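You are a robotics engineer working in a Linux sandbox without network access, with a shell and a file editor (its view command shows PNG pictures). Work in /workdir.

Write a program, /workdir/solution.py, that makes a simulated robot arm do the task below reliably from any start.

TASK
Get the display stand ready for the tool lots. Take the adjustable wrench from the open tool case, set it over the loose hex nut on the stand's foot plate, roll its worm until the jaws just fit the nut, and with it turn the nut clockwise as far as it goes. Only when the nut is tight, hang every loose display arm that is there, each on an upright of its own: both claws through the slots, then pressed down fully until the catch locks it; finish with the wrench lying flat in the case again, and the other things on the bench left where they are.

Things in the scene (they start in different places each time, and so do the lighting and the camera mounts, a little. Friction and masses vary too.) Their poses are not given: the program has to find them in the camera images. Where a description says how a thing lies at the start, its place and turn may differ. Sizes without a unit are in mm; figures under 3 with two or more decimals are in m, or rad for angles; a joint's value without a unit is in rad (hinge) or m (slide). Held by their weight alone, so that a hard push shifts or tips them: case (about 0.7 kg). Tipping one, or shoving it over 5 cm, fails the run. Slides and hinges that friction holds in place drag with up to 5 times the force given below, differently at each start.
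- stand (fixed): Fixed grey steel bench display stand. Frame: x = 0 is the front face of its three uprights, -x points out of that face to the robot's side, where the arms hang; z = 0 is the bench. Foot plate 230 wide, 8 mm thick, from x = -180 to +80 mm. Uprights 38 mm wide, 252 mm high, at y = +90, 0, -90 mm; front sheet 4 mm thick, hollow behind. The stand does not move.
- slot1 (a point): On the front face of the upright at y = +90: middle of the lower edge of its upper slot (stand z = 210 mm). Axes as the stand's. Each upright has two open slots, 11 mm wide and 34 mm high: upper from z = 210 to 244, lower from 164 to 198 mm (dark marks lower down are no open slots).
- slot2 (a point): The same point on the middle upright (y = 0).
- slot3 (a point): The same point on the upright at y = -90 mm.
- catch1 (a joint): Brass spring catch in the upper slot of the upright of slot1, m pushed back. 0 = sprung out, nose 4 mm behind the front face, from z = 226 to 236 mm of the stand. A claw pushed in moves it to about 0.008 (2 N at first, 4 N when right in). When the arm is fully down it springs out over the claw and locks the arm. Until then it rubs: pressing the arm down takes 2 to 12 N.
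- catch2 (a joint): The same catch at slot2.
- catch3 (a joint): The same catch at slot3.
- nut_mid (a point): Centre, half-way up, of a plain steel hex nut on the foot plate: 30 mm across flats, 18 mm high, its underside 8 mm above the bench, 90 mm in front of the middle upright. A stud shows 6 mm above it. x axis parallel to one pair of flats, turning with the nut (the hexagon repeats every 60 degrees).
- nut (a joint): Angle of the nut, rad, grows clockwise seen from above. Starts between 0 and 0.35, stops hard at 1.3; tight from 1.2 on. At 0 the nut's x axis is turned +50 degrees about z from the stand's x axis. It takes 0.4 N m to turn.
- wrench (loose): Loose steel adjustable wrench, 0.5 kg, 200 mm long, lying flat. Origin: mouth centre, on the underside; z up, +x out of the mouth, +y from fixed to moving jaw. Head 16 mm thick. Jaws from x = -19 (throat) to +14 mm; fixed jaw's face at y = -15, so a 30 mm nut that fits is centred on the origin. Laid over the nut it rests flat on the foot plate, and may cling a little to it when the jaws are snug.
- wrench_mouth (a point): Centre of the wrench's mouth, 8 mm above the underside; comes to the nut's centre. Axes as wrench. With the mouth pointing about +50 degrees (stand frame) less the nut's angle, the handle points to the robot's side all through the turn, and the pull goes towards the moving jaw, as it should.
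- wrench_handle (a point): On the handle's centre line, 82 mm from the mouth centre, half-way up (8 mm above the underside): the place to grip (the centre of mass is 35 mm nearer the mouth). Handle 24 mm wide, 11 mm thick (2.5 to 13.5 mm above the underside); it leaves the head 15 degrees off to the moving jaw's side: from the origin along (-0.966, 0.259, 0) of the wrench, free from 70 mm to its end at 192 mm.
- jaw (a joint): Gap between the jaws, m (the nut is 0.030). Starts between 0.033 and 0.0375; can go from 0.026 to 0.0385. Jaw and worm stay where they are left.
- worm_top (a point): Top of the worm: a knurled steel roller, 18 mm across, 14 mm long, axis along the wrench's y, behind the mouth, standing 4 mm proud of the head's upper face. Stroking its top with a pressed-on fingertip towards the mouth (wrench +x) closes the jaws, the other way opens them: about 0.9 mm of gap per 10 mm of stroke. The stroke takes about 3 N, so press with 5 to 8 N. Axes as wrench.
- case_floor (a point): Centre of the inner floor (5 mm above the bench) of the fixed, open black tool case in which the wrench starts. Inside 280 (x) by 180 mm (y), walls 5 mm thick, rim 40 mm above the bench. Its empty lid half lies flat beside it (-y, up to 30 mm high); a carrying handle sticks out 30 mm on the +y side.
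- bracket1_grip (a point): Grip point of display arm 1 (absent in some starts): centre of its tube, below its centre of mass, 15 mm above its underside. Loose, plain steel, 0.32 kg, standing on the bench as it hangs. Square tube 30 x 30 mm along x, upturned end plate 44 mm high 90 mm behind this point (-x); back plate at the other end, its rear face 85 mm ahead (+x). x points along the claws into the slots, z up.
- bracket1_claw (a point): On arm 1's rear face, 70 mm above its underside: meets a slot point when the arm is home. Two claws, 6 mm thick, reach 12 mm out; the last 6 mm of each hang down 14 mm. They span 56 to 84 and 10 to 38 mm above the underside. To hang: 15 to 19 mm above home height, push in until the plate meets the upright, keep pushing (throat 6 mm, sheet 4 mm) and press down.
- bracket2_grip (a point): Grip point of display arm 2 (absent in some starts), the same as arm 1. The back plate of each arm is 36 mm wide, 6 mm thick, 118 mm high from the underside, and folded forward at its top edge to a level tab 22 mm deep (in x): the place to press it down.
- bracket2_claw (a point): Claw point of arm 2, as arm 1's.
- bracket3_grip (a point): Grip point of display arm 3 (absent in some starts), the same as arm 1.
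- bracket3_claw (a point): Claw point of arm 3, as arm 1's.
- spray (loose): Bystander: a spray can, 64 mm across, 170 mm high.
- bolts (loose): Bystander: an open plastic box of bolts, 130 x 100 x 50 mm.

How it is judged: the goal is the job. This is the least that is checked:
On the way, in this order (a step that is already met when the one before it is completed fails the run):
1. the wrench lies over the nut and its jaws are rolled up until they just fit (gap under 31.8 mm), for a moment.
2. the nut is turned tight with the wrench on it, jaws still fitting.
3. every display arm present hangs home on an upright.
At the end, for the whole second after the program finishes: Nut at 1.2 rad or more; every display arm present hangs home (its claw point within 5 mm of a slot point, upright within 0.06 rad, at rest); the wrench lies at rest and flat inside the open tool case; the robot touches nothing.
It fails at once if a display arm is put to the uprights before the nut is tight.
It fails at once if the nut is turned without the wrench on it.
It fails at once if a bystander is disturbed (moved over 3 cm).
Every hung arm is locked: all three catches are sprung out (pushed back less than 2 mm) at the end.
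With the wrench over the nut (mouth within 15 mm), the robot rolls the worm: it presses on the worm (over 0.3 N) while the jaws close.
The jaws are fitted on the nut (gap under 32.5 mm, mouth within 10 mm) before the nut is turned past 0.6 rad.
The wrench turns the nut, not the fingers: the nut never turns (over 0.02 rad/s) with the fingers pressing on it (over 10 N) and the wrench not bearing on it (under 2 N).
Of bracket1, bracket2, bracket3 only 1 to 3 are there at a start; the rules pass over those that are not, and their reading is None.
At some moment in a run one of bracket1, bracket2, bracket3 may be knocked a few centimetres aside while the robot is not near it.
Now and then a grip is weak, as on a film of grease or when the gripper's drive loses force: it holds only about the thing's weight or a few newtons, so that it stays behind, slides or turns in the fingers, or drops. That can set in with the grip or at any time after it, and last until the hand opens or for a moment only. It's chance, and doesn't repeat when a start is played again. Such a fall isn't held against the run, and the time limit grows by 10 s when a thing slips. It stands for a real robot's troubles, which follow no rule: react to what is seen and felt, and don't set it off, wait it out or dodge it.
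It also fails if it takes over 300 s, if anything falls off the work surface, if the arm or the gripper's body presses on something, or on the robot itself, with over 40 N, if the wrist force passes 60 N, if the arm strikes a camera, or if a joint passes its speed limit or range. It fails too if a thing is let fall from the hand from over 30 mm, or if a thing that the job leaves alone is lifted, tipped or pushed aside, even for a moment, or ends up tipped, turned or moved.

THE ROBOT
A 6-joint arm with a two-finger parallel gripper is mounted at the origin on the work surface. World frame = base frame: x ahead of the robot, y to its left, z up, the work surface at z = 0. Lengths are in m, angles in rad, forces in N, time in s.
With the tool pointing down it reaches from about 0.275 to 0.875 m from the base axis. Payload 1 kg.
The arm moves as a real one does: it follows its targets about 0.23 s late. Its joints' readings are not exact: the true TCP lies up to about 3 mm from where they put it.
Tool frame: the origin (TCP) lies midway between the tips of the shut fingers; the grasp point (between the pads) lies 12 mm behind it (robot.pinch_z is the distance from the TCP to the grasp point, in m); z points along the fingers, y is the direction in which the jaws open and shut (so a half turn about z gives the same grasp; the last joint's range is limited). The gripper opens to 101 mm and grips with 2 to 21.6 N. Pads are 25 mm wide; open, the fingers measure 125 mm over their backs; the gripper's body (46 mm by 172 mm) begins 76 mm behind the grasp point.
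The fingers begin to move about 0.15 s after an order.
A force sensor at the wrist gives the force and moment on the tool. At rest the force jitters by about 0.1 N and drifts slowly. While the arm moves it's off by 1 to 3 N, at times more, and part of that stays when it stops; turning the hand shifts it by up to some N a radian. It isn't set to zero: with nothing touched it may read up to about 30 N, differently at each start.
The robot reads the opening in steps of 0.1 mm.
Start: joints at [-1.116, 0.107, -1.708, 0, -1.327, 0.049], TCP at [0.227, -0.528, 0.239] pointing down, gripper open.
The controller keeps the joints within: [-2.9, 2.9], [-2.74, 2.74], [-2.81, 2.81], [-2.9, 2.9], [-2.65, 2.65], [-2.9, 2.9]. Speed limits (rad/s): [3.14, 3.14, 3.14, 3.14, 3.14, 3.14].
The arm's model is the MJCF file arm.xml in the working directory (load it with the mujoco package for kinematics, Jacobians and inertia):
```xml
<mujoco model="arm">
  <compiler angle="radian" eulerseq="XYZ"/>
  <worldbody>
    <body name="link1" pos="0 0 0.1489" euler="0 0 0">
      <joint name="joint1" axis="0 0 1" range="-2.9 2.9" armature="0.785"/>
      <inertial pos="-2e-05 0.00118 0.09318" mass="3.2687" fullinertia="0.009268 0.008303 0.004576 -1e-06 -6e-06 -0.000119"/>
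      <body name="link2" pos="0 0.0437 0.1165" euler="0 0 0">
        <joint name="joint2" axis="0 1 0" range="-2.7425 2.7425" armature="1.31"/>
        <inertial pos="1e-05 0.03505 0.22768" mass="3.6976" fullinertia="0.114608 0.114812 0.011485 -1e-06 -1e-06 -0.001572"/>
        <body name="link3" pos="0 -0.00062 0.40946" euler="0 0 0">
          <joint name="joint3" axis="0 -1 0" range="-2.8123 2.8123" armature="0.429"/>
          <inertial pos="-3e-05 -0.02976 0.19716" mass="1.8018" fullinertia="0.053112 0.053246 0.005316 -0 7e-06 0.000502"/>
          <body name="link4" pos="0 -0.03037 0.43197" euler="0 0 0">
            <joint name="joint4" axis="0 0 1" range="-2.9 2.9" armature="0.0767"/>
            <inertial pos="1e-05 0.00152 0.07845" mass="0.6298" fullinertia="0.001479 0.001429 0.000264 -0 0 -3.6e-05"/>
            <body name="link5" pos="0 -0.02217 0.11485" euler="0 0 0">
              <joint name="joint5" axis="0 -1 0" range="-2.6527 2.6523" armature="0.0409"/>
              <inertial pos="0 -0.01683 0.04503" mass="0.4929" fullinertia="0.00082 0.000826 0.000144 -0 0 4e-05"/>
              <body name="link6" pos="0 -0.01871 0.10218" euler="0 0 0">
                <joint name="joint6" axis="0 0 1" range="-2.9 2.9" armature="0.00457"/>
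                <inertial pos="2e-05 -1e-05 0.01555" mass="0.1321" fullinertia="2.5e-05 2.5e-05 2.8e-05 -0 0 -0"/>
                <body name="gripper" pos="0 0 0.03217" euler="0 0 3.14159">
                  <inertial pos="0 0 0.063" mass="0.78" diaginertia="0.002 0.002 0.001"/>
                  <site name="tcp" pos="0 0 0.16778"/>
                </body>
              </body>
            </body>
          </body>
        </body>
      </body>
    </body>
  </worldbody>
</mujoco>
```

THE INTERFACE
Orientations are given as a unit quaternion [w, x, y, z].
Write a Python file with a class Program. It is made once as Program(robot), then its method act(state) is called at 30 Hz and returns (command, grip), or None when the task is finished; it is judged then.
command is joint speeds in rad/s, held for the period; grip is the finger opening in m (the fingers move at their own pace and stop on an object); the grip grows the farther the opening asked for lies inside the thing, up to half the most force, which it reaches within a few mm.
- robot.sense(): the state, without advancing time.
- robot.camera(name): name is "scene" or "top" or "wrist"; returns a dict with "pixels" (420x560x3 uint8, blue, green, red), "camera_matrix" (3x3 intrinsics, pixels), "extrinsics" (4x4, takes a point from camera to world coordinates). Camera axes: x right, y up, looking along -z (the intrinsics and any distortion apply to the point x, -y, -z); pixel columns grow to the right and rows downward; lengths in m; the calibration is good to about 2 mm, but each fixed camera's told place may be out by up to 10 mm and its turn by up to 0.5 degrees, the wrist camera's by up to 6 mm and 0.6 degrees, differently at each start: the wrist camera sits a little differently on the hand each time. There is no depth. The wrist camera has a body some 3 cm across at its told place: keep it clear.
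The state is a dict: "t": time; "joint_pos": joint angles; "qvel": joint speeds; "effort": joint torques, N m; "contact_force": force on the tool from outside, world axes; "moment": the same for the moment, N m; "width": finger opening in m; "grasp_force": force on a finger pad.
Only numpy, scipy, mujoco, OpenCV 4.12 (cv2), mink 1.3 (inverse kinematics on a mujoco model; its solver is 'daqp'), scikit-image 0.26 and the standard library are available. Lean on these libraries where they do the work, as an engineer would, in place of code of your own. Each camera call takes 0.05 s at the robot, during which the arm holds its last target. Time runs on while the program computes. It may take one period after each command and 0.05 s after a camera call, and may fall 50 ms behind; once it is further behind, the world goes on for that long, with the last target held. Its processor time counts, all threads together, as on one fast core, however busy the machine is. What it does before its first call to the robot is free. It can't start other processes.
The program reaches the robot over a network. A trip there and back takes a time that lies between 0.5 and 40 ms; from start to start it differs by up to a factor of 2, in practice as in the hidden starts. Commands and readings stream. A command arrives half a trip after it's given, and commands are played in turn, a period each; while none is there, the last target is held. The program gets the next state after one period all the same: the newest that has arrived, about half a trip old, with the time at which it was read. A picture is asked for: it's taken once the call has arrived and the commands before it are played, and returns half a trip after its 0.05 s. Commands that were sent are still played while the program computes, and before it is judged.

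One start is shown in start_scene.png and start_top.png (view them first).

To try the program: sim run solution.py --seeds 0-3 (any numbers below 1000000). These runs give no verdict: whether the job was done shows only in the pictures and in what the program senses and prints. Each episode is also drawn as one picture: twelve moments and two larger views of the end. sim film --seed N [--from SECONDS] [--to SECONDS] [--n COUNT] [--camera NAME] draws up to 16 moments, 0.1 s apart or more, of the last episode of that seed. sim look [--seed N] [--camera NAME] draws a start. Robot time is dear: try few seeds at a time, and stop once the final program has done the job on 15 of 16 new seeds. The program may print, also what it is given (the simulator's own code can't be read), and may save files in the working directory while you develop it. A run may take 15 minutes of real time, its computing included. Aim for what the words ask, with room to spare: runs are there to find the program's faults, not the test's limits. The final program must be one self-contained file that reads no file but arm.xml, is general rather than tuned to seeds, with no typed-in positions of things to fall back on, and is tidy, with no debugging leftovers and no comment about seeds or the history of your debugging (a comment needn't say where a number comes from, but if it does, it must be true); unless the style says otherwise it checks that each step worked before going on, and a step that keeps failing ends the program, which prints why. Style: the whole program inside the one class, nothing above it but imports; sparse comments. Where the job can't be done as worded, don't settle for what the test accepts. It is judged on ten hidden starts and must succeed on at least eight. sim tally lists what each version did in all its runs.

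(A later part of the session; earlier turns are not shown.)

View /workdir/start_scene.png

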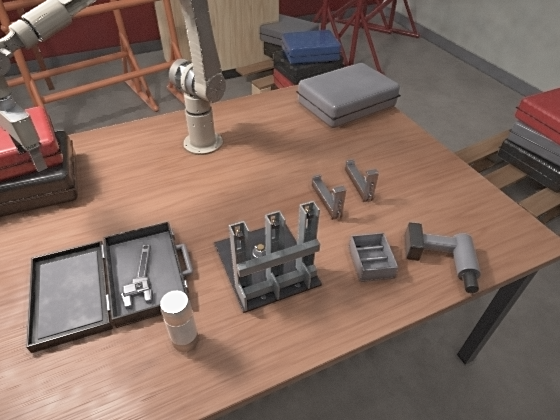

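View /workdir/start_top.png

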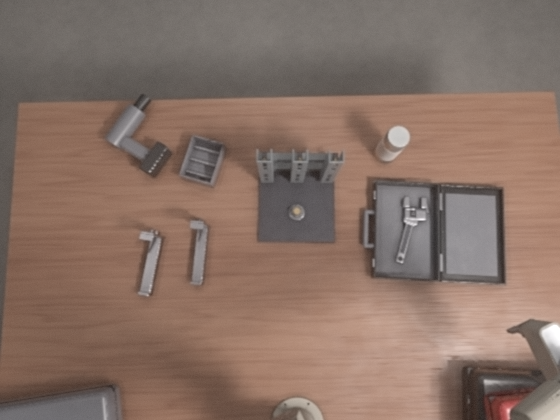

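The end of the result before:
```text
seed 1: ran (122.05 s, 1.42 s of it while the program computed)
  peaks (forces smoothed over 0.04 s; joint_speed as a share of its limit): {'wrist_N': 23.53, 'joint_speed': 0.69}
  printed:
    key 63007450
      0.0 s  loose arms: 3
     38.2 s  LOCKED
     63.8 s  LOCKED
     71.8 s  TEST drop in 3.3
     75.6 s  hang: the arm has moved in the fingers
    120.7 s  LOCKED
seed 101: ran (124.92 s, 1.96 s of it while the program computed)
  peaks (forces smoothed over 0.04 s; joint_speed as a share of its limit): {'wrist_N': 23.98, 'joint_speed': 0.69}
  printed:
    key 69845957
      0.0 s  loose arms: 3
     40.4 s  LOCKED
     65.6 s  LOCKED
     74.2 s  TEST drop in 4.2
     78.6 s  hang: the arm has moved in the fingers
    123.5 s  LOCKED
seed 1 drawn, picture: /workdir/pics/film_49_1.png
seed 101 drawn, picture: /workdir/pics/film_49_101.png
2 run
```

```bash
cd /workdir && awk 'length>120{print FNR": "length}' solution.py; grep -c DBG solution.py; md5sum solution.py; sim run solution.py --seeds 200-207 | tee f1.txt
```

```text
0
a3793d8f9ae240b5f8b16618d4159236  solution.py
seed 200: ran (143.13 s, 3.65 s of it while the program computed)
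  peaks (forces smoothed over 0.04 s; joint_speed as a share of its limit): {'wrist_N': 23.42, 'joint_speed': 0.69}
  printed:
      0.0 s  loose arms: 2
     44.2 s  jaws fitted, gap 30.4 mm
     86.5 s  nut tight at 1.31 rad, wrench in its case
    116.1 s  arm locked at y = -90 mm
    140.9 s  arm locked at y = 90 mm
    141.8 s  done
seed 201: ran (127.97 s, 3.99 s of it while the program computed)
  peaks (forces smoothed over 0.04 s; joint_speed as a share of its limit): {'wrist_N': 23.79, 'joint_speed': 0.69}
  printed:
      0.0 s  loose arms: 1
     53.0 s  jaws fitted, gap 30.1 mm
     95.8 s  nut tight at 1.31 rad, wrench in its case
    125.7 s  arm locked at y = 90 mm
    126.6 s  done
seed 202: ran (144.17 s, 2.42 s of it while the program computed)
  peaks (forces smoothed over 0.04 s; joint_speed as a share of its limit): {'wrist_N': 23.8, 'joint_speed': 0.69}
  printed:
      0.0 s  loose arms: 2
     47.5 s  jaws fitted, gap 30.4 mm
     89.9 s  nut tight at 1.30 rad, wrench in its case
    117.4 s  arm locked at y = -90 mm
    141.9 s  arm locked at y = 90 mm
    142.8 s  done
seed 203: ran (110.73 s, 2.48 s of it while the program computed)
  peaks (forces smoothed over 0.04 s; joint_speed as a share of its limit): {'wrist_N': 22.87, 'joint_speed': 0.69}
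  printed:
      0.0 s  loose arms: 1
     43.0 s  jaws fitted, gap 30.4 mm
     83.7 s  nut tight at 1.30 rad, wrench in its case
    108.5 s  arm locked at y = 90 mm
    109.4 s  done
seed 204: ran (221.42 s, 2.62 s of it while the program computed)
  peaks (forces smoothed over 0.04 s; joint_speed as a share of its limit): {'wrist_N': 23.24, 'joint_speed': 0.69}
  printed:
      0.0 s  loose arms: 3
     47.4 s  jaws fitted, gap 30.4 mm
     75.6 s  stowing the wrench: the grip has slipped
     96.8 s  nut tight at 1.29 rad, wrench in its case
    119.0 s  hanging an arm: the arm has moved in the fingers
    154.9 s  arm locked at y = -90 mm
    194.7 s  arm locked at y = 0 mm
    219.2 s  arm locked at y = 90 mm
    220.1 s  done
seed 205: ran (132.21 s, 2.3 s of it while the program computed)
  peaks (forces smoothed over 0.04 s; joint_speed as a share of its limit): {'wrist_N': 23.69, 'joint_speed': 0.69}
  printed:
      0.0 s  loose arms: 1
     47.4 s  jaws fitted, gap 30.5 mm
     88.9 s  nut tight at 1.31 rad, wrench in its case
     99.3 s  hanging an arm: the arm has moved in the fingers
    130.0 s  arm locked at y = 90 mm
    130.9 s  done
seed 206: ran (154.58 s, 2.25 s of it while the program computed)
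  peaks (forces smoothed over 0.04 s; joint_speed as a share of its limit): {'wrist_N': 23.54, 'joint_speed': 0.69}
  printed:
      0.0 s  loose arms: 2
     43.5 s  jaws fitted, gap 30.4 mm
     86.4 s  nut tight at 1.31 rad, wrench in its case
    113.5 s  arm locked at y = -90 mm
    123.2 s  hanging an arm: the arm has moved in the fingers
    152.4 s  arm locked at y = 90 mm
    153.2 s  done
seed 207: ran (162.56 s, 2.38 s of it while the program computed)
  peaks (forces smoothed over 0.04 s; joint_speed as a share of its limit): {'wrist_N': 23.67, 'joint_speed': 0.69}
  printed:
      0.0 s  loose arms: 3
     39.7 s  jaws fitted, gap 30.3 mm
     82.7 s  nut tight at 1.31 rad, wrench in its case
    108.5 s  arm locked at y = -90 mm
    134.5 s  arm locked at y = 0 mm
    160.3 s  arm locked at y = 90 mm
    161.2 s  done
seed 200 drawn, picture: /workdir/pics/film_57_200.png
seed 201 drawn, picture: /workdir/pics/film_57_201.png
seed 202 drawn, picture: /workdir/pics/film_57_202.png
seed 203 drawn, picture: /workdir/pics/film_57_203.png
seed 204 drawn, picture: /workdir/pics/film_57_204.png
seed 205 drawn, picture: /workdir/pics/film_57_205.png
seed 206 drawn, picture: /workdir/pics/film_57_206.png
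seed 207 drawn, picture: /workdir/pics/film_57_207.png
8 run
```

```bash
cd /workdir && a=$(sim film --seed 205 --from 98 --to 99.5 --n 4 --camera wrist | cut -d' ' -f2); b=$(sim film --seed 206 --from 121.9 --to 123.4 --n 4 --camera wrist| cut -d' ' -f2); c=$(sim film --seed 204 --from 114 --to 119.2 --n 4 --camera wrist| cut -d' ' -f2); python - $a $b $c <<'E'
import cv2,sys,numpy as np
I=[cv2.imread(f) for f in sys.argv[1:]]; print([i.shape for i in I])
cv2.imwrite('m.png',np.hstack([cv2.resize(i,None,fx=.55,fy=.55) for i in I]))
E
cat > ends.py <<'E'
import cv2,sys,glob,numpy as np,os
I=[]
for s in sys.argv[1:]:
    i=cv2.imread(max(glob.glob(f'pics/film_*_{s}.png'),key=os.path.getmtime))[675:]; cv2.putText(i,s,(250,40),0,1.2,(0,255,255),3); I.append(cv2.resize(i,None,fx=.83,fy=.83))
cv2.imwrite('e.png',np.vstack([np.hstack(I[k:k+2]) for k in range(0,len(I),2)]))
E
python ends.py 200 201 202 203 204 205 206 207
```

View /workdir/m.png

View /workdir/e.png

```text
[(900, 1200, 3), (900, 1200, 3), (900, 1200, 3)]
```

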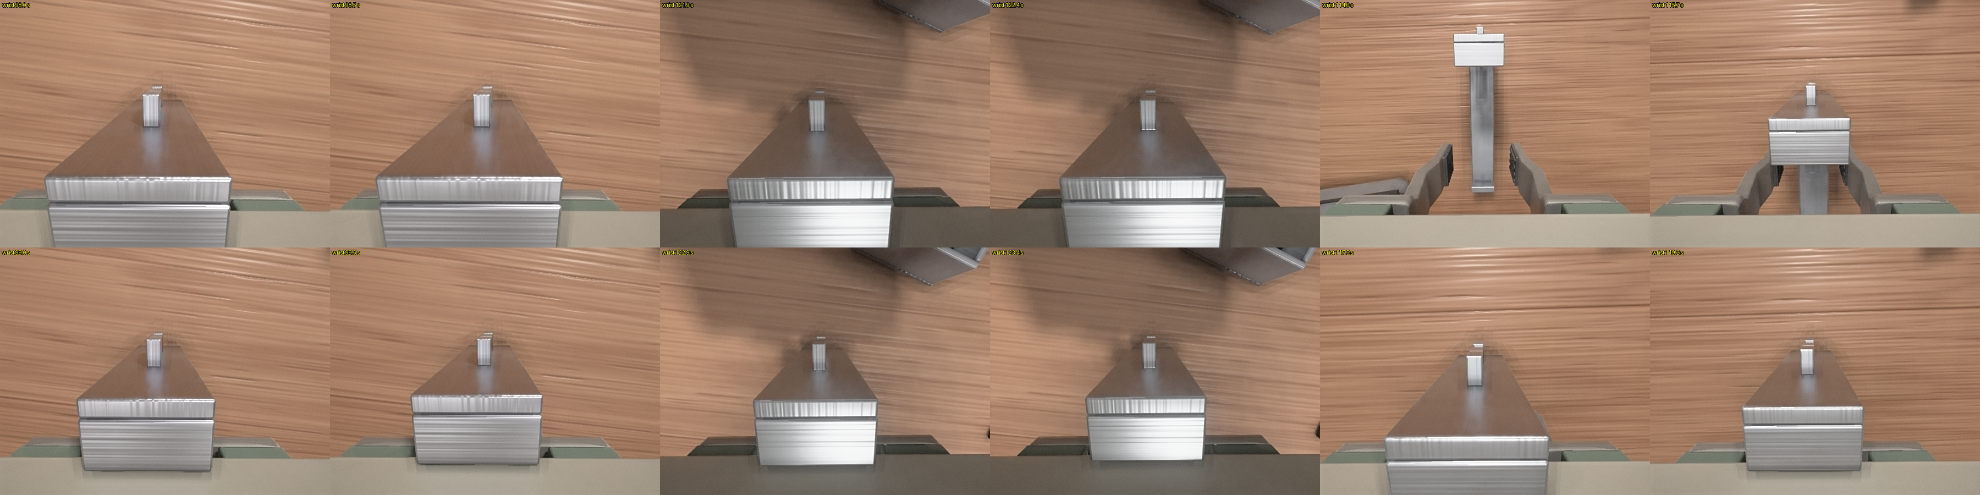

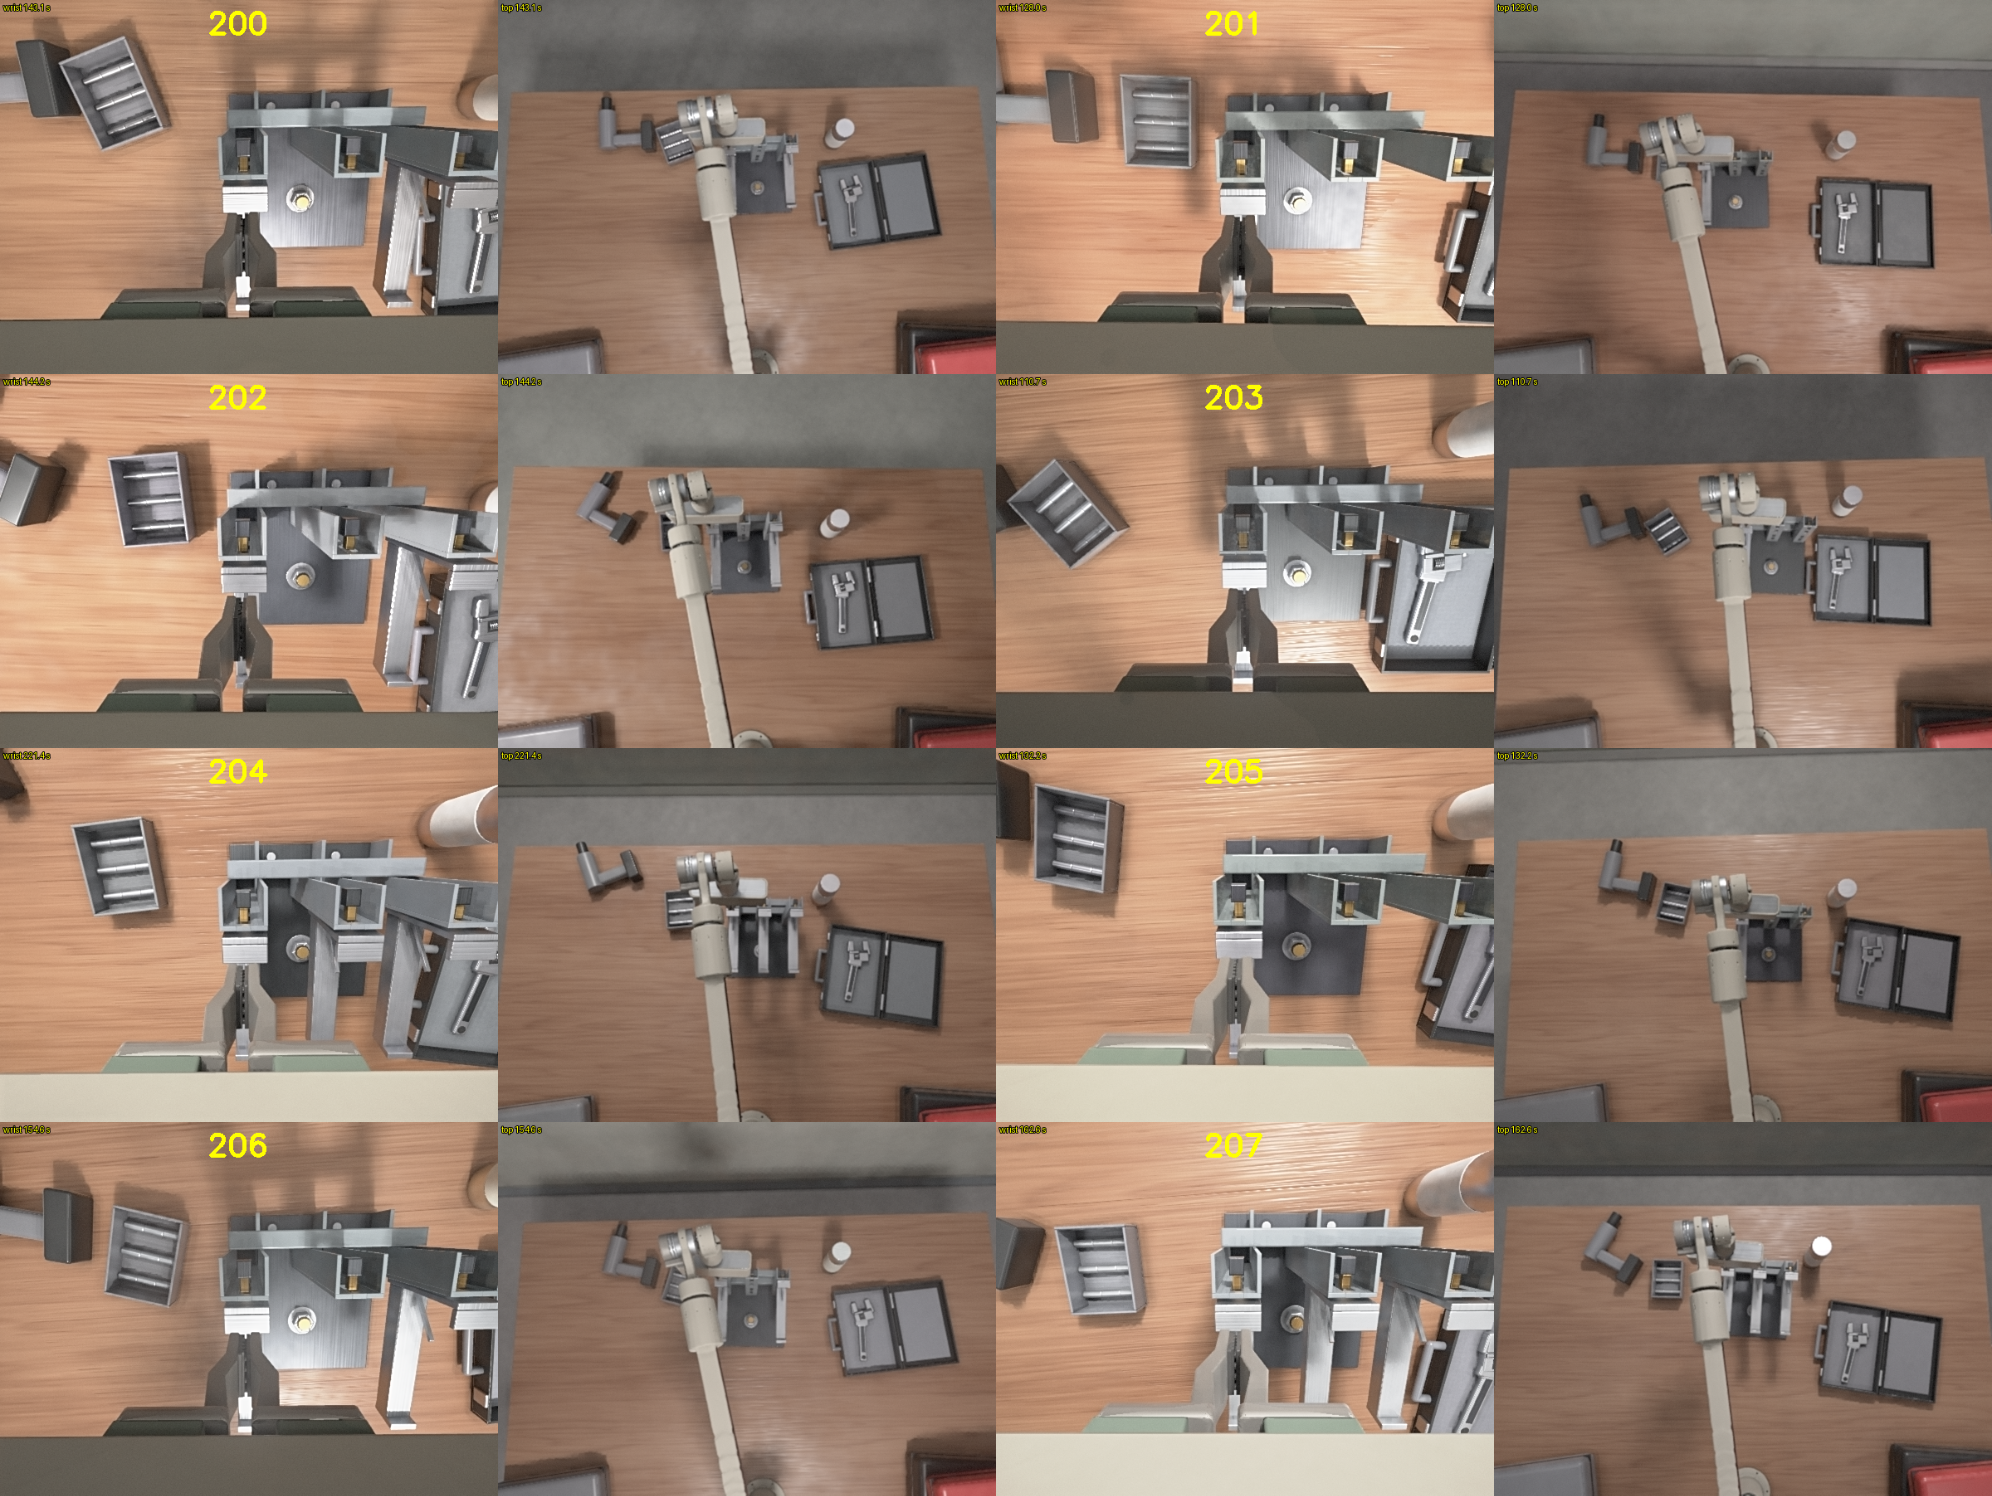

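```bash
cd /workdir && md5sum solution.py; sim run solution.py --seeds 208-215 | tee f2.txt | grep -v drawn; python ends.py 208 209 210 211 212 213 214 215; sim tally | tail -4
```

View /workdir/e.png

```text
a3793d8f9ae240b5f8b16618d4159236  solution.py
seed 208: ran (177.42 s, 2.65 s of it while the program computed)
  peaks (forces smoothed over 0.04 s; joint_speed as a share of its limit): {'wrist_N': 23.58, 'joint_speed': 0.69}
  printed:
      0.0 s  loose arms: 3
     53.2 s  jaws fitted, gap 30.5 mm
     95.7 s  nut tight at 1.31 rad, wrench in its case
    124.2 s  arm locked at y = -90 mm
    150.2 s  arm locked at y = 0 mm
    175.2 s  arm locked at y = 90 mm
    176.1 s  done
seed 209: ran (156.51 s, 2.91 s of it while the program computed)
  peaks (forces smoothed over 0.04 s; joint_speed as a share of its limit): {'wrist_N': 23.38, 'joint_speed': 0.69}
  printed:
      0.0 s  loose arms: 2
     26.3 s  tightening the nut: the wrench does not come down flat
     57.3 s  jaws fitted, gap 30.4 mm
    100.5 s  nut tight at 1.28 rad, wrench in its case
    127.2 s  arm locked at y = -90 mm
    154.3 s  arm locked at y = 90 mm
    155.2 s  done
seed 210: ran (145.1 s, 8.3 s of it while the program computed)
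  peaks (forces smoothed over 0.04 s; joint_speed as a share of its limit): {'wrist_N': 23.1, 'joint_speed': 0.69}
  printed:
      0.0 s  loose arms: 3
     42.4 s  jaws fitted, gap 30.6 mm
     84.2 s  nut tight at 1.31 rad, wrench in its case
    124.9 s  arm locked at y = -90 mm
    141.9 s  stopped: an arm lies where the hand cannot get at it
seed 211: ran (168.21 s, 2.1 s of it while the program computed)
  peaks (forces smoothed over 0.04 s; joint_speed as a share of its limit): {'wrist_N': 23.64, 'joint_speed': 0.69}
  printed:
      0.0 s  loose arms: 3
     43.3 s  jaws fitted, gap 30.7 mm
     84.1 s  nut tight at 1.30 rad, wrench in its case
    114.1 s  arm locked at y = -90 mm
    140.1 s  arm locked at y = 0 mm
    166.0 s  arm locked at y = 90 mm
    166.9 s  done
seed 212: ran (114.07 s, 2.19 s of it while the program computed)
  peaks (forces smoothed over 0.04 s; joint_speed as a share of its limit): {'wrist_N': 23.22, 'joint_speed': 0.69}
  printed:
      0.0 s  loose arms: 1
     42.9 s  jaws fitted, gap 30.4 mm
     84.7 s  nut tight at 1.29 rad, wrench in its case
    111.8 s  arm locked at y = 90 mm
    112.7 s  done
seed 213: ran (174.38 s, 2.39 s of it while the program computed)
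  peaks (forces smoothed over 0.04 s; joint_speed as a share of its limit): {'wrist_N': 23.91, 'joint_speed': 0.69}
  printed:
      0.0 s  loose arms: 3
     38.9 s  jaws fitted, gap 30.4 mm
     80.3 s  nut tight at 1.31 rad, wrench in its case
    106.6 s  arm locked at y = -90 mm
    146.7 s  arm locked at y = 0 mm
    172.2 s  arm locked at y = 90 mm
    173.0 s  done
seed 214: ran (115.6 s, 2.3 s of it while the program computed)
  peaks (forces smoothed over 0.04 s; joint_speed as a share of its limit): {'wrist_N': 23.35, 'joint_speed': 0.69}
  printed:
      0.0 s  loose arms: 1
     18.4 s  tightening the nut: the grip has slipped
     46.0 s  jaws fitted, gap 30.8 mm
     87.6 s  nut tight at 1.29 rad, wrench in its case
    113.4 s  arm locked at y = 90 mm
    114.3 s  done
seed 215: ran (120.07 s, 2.2 s of it while the program computed)
  peaks (forces smoothed over 0.04 s; joint_speed as a share of its limit): {'wrist_N': 23.34, 'joint_speed': 0.69}
  printed:
      0.0 s  loose arms: 1
     48.4 s  jaws fitted, gap 30.6 mm
     91.2 s  nut tight at 1.31 rad, wrench in its case
    117.9 s  arm locked at y = 90 mm
    118.7 s  done
8 run
version 21, dev.py: 1 runs, on seeds 1; peak wrist force 22 N, highest fall 104 mm, largest shift of a thing to be left alone 0 mm
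version 22, dev.py: 1 runs, on seeds 1; peak wrist force 23 N, highest fall 118 mm, largest shift of a thing to be left alone 0 mm
version 23, dev.py: 2 runs, on seeds 1,101; peak wrist force 24 N, highest fall 116 mm, largest shift of a thing to be left alone 0 mm
version 24, solution.py as it stands: 16 runs, on seeds 200-215; peak wrist force 24 N, highest fall 0 mm, largest shift of a thing to be left alone 0 mm
```

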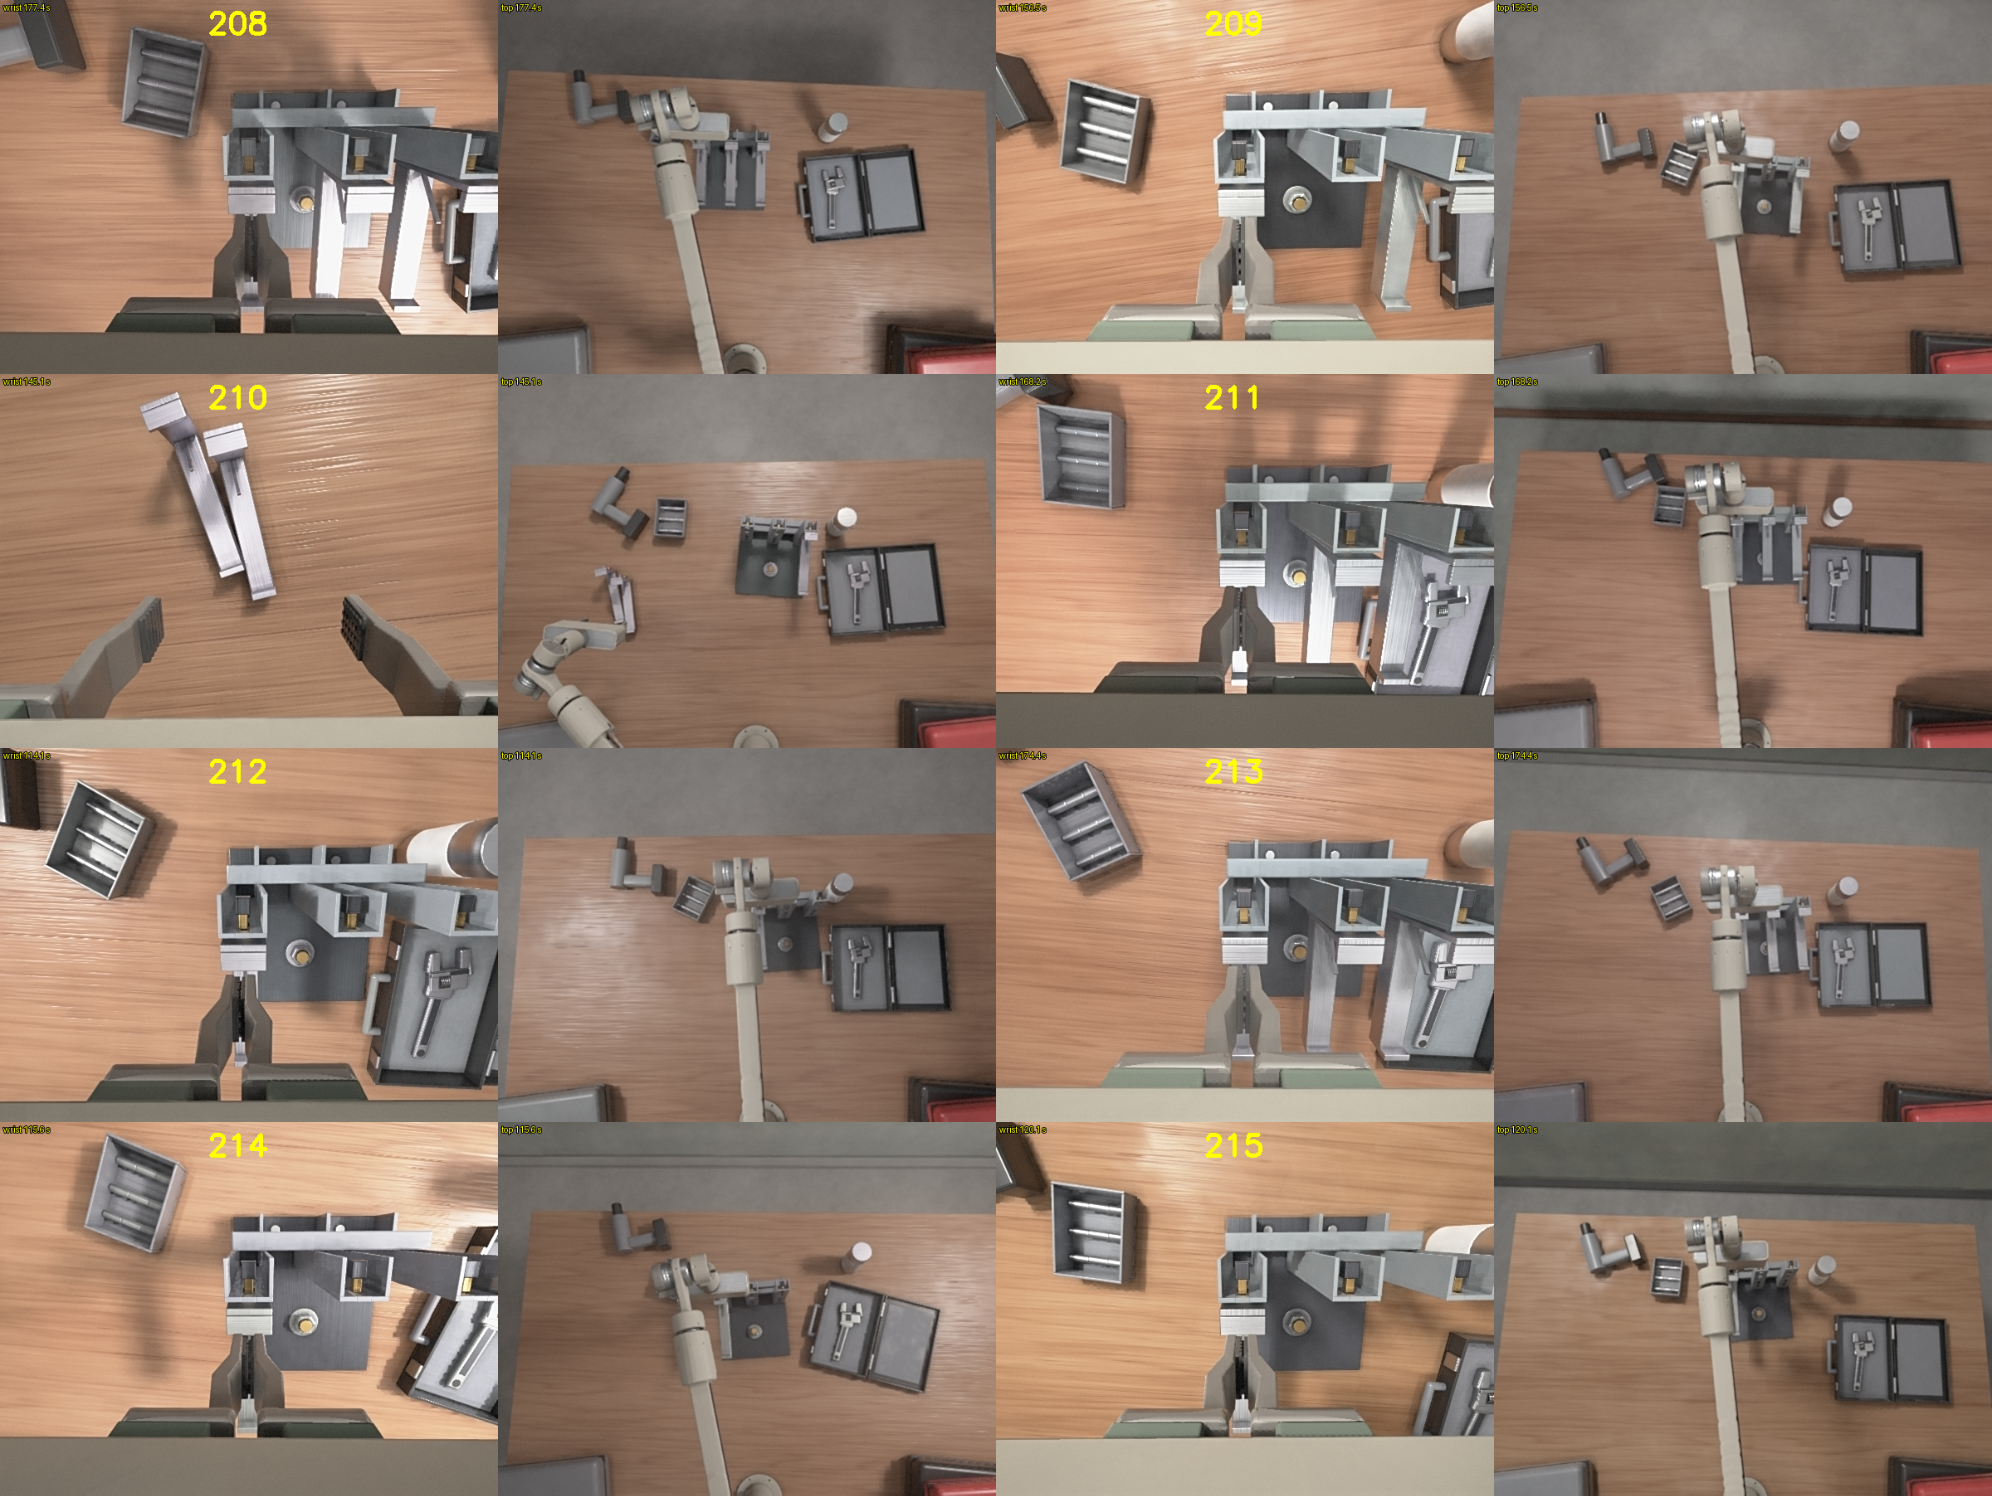

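```bash
cd /workdir && cp $(sim film --seed 210 --from 0 --to 130 --n 12 --camera top | cut -d' ' -f2) m.png; head -8 solution.py; grep -n "open(\|seed\|DBG" solution.py; md5sum solution.py
```

View /workdir/m.png

```text
import cv2
import mujoco
import numpy as np


class Program:
    """Poses are 4x4 matrices in m; the shape models are written in mm."""

a3793d8f9ae240b5f8b16618d4159236  solution.py
```

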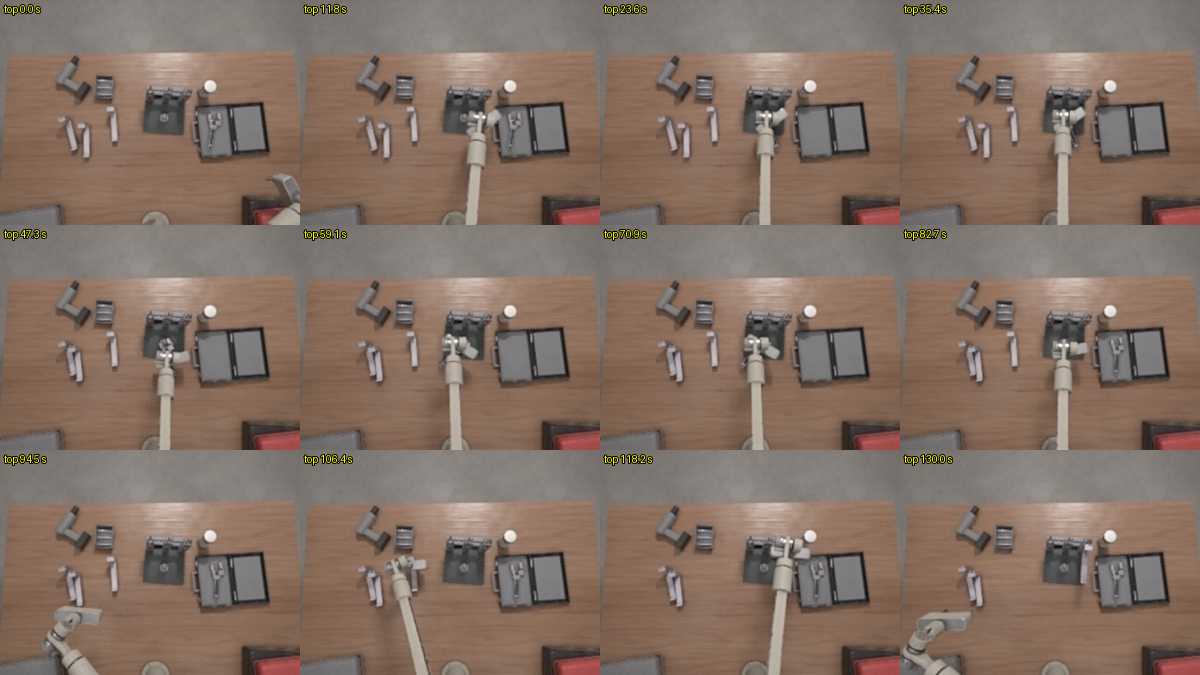

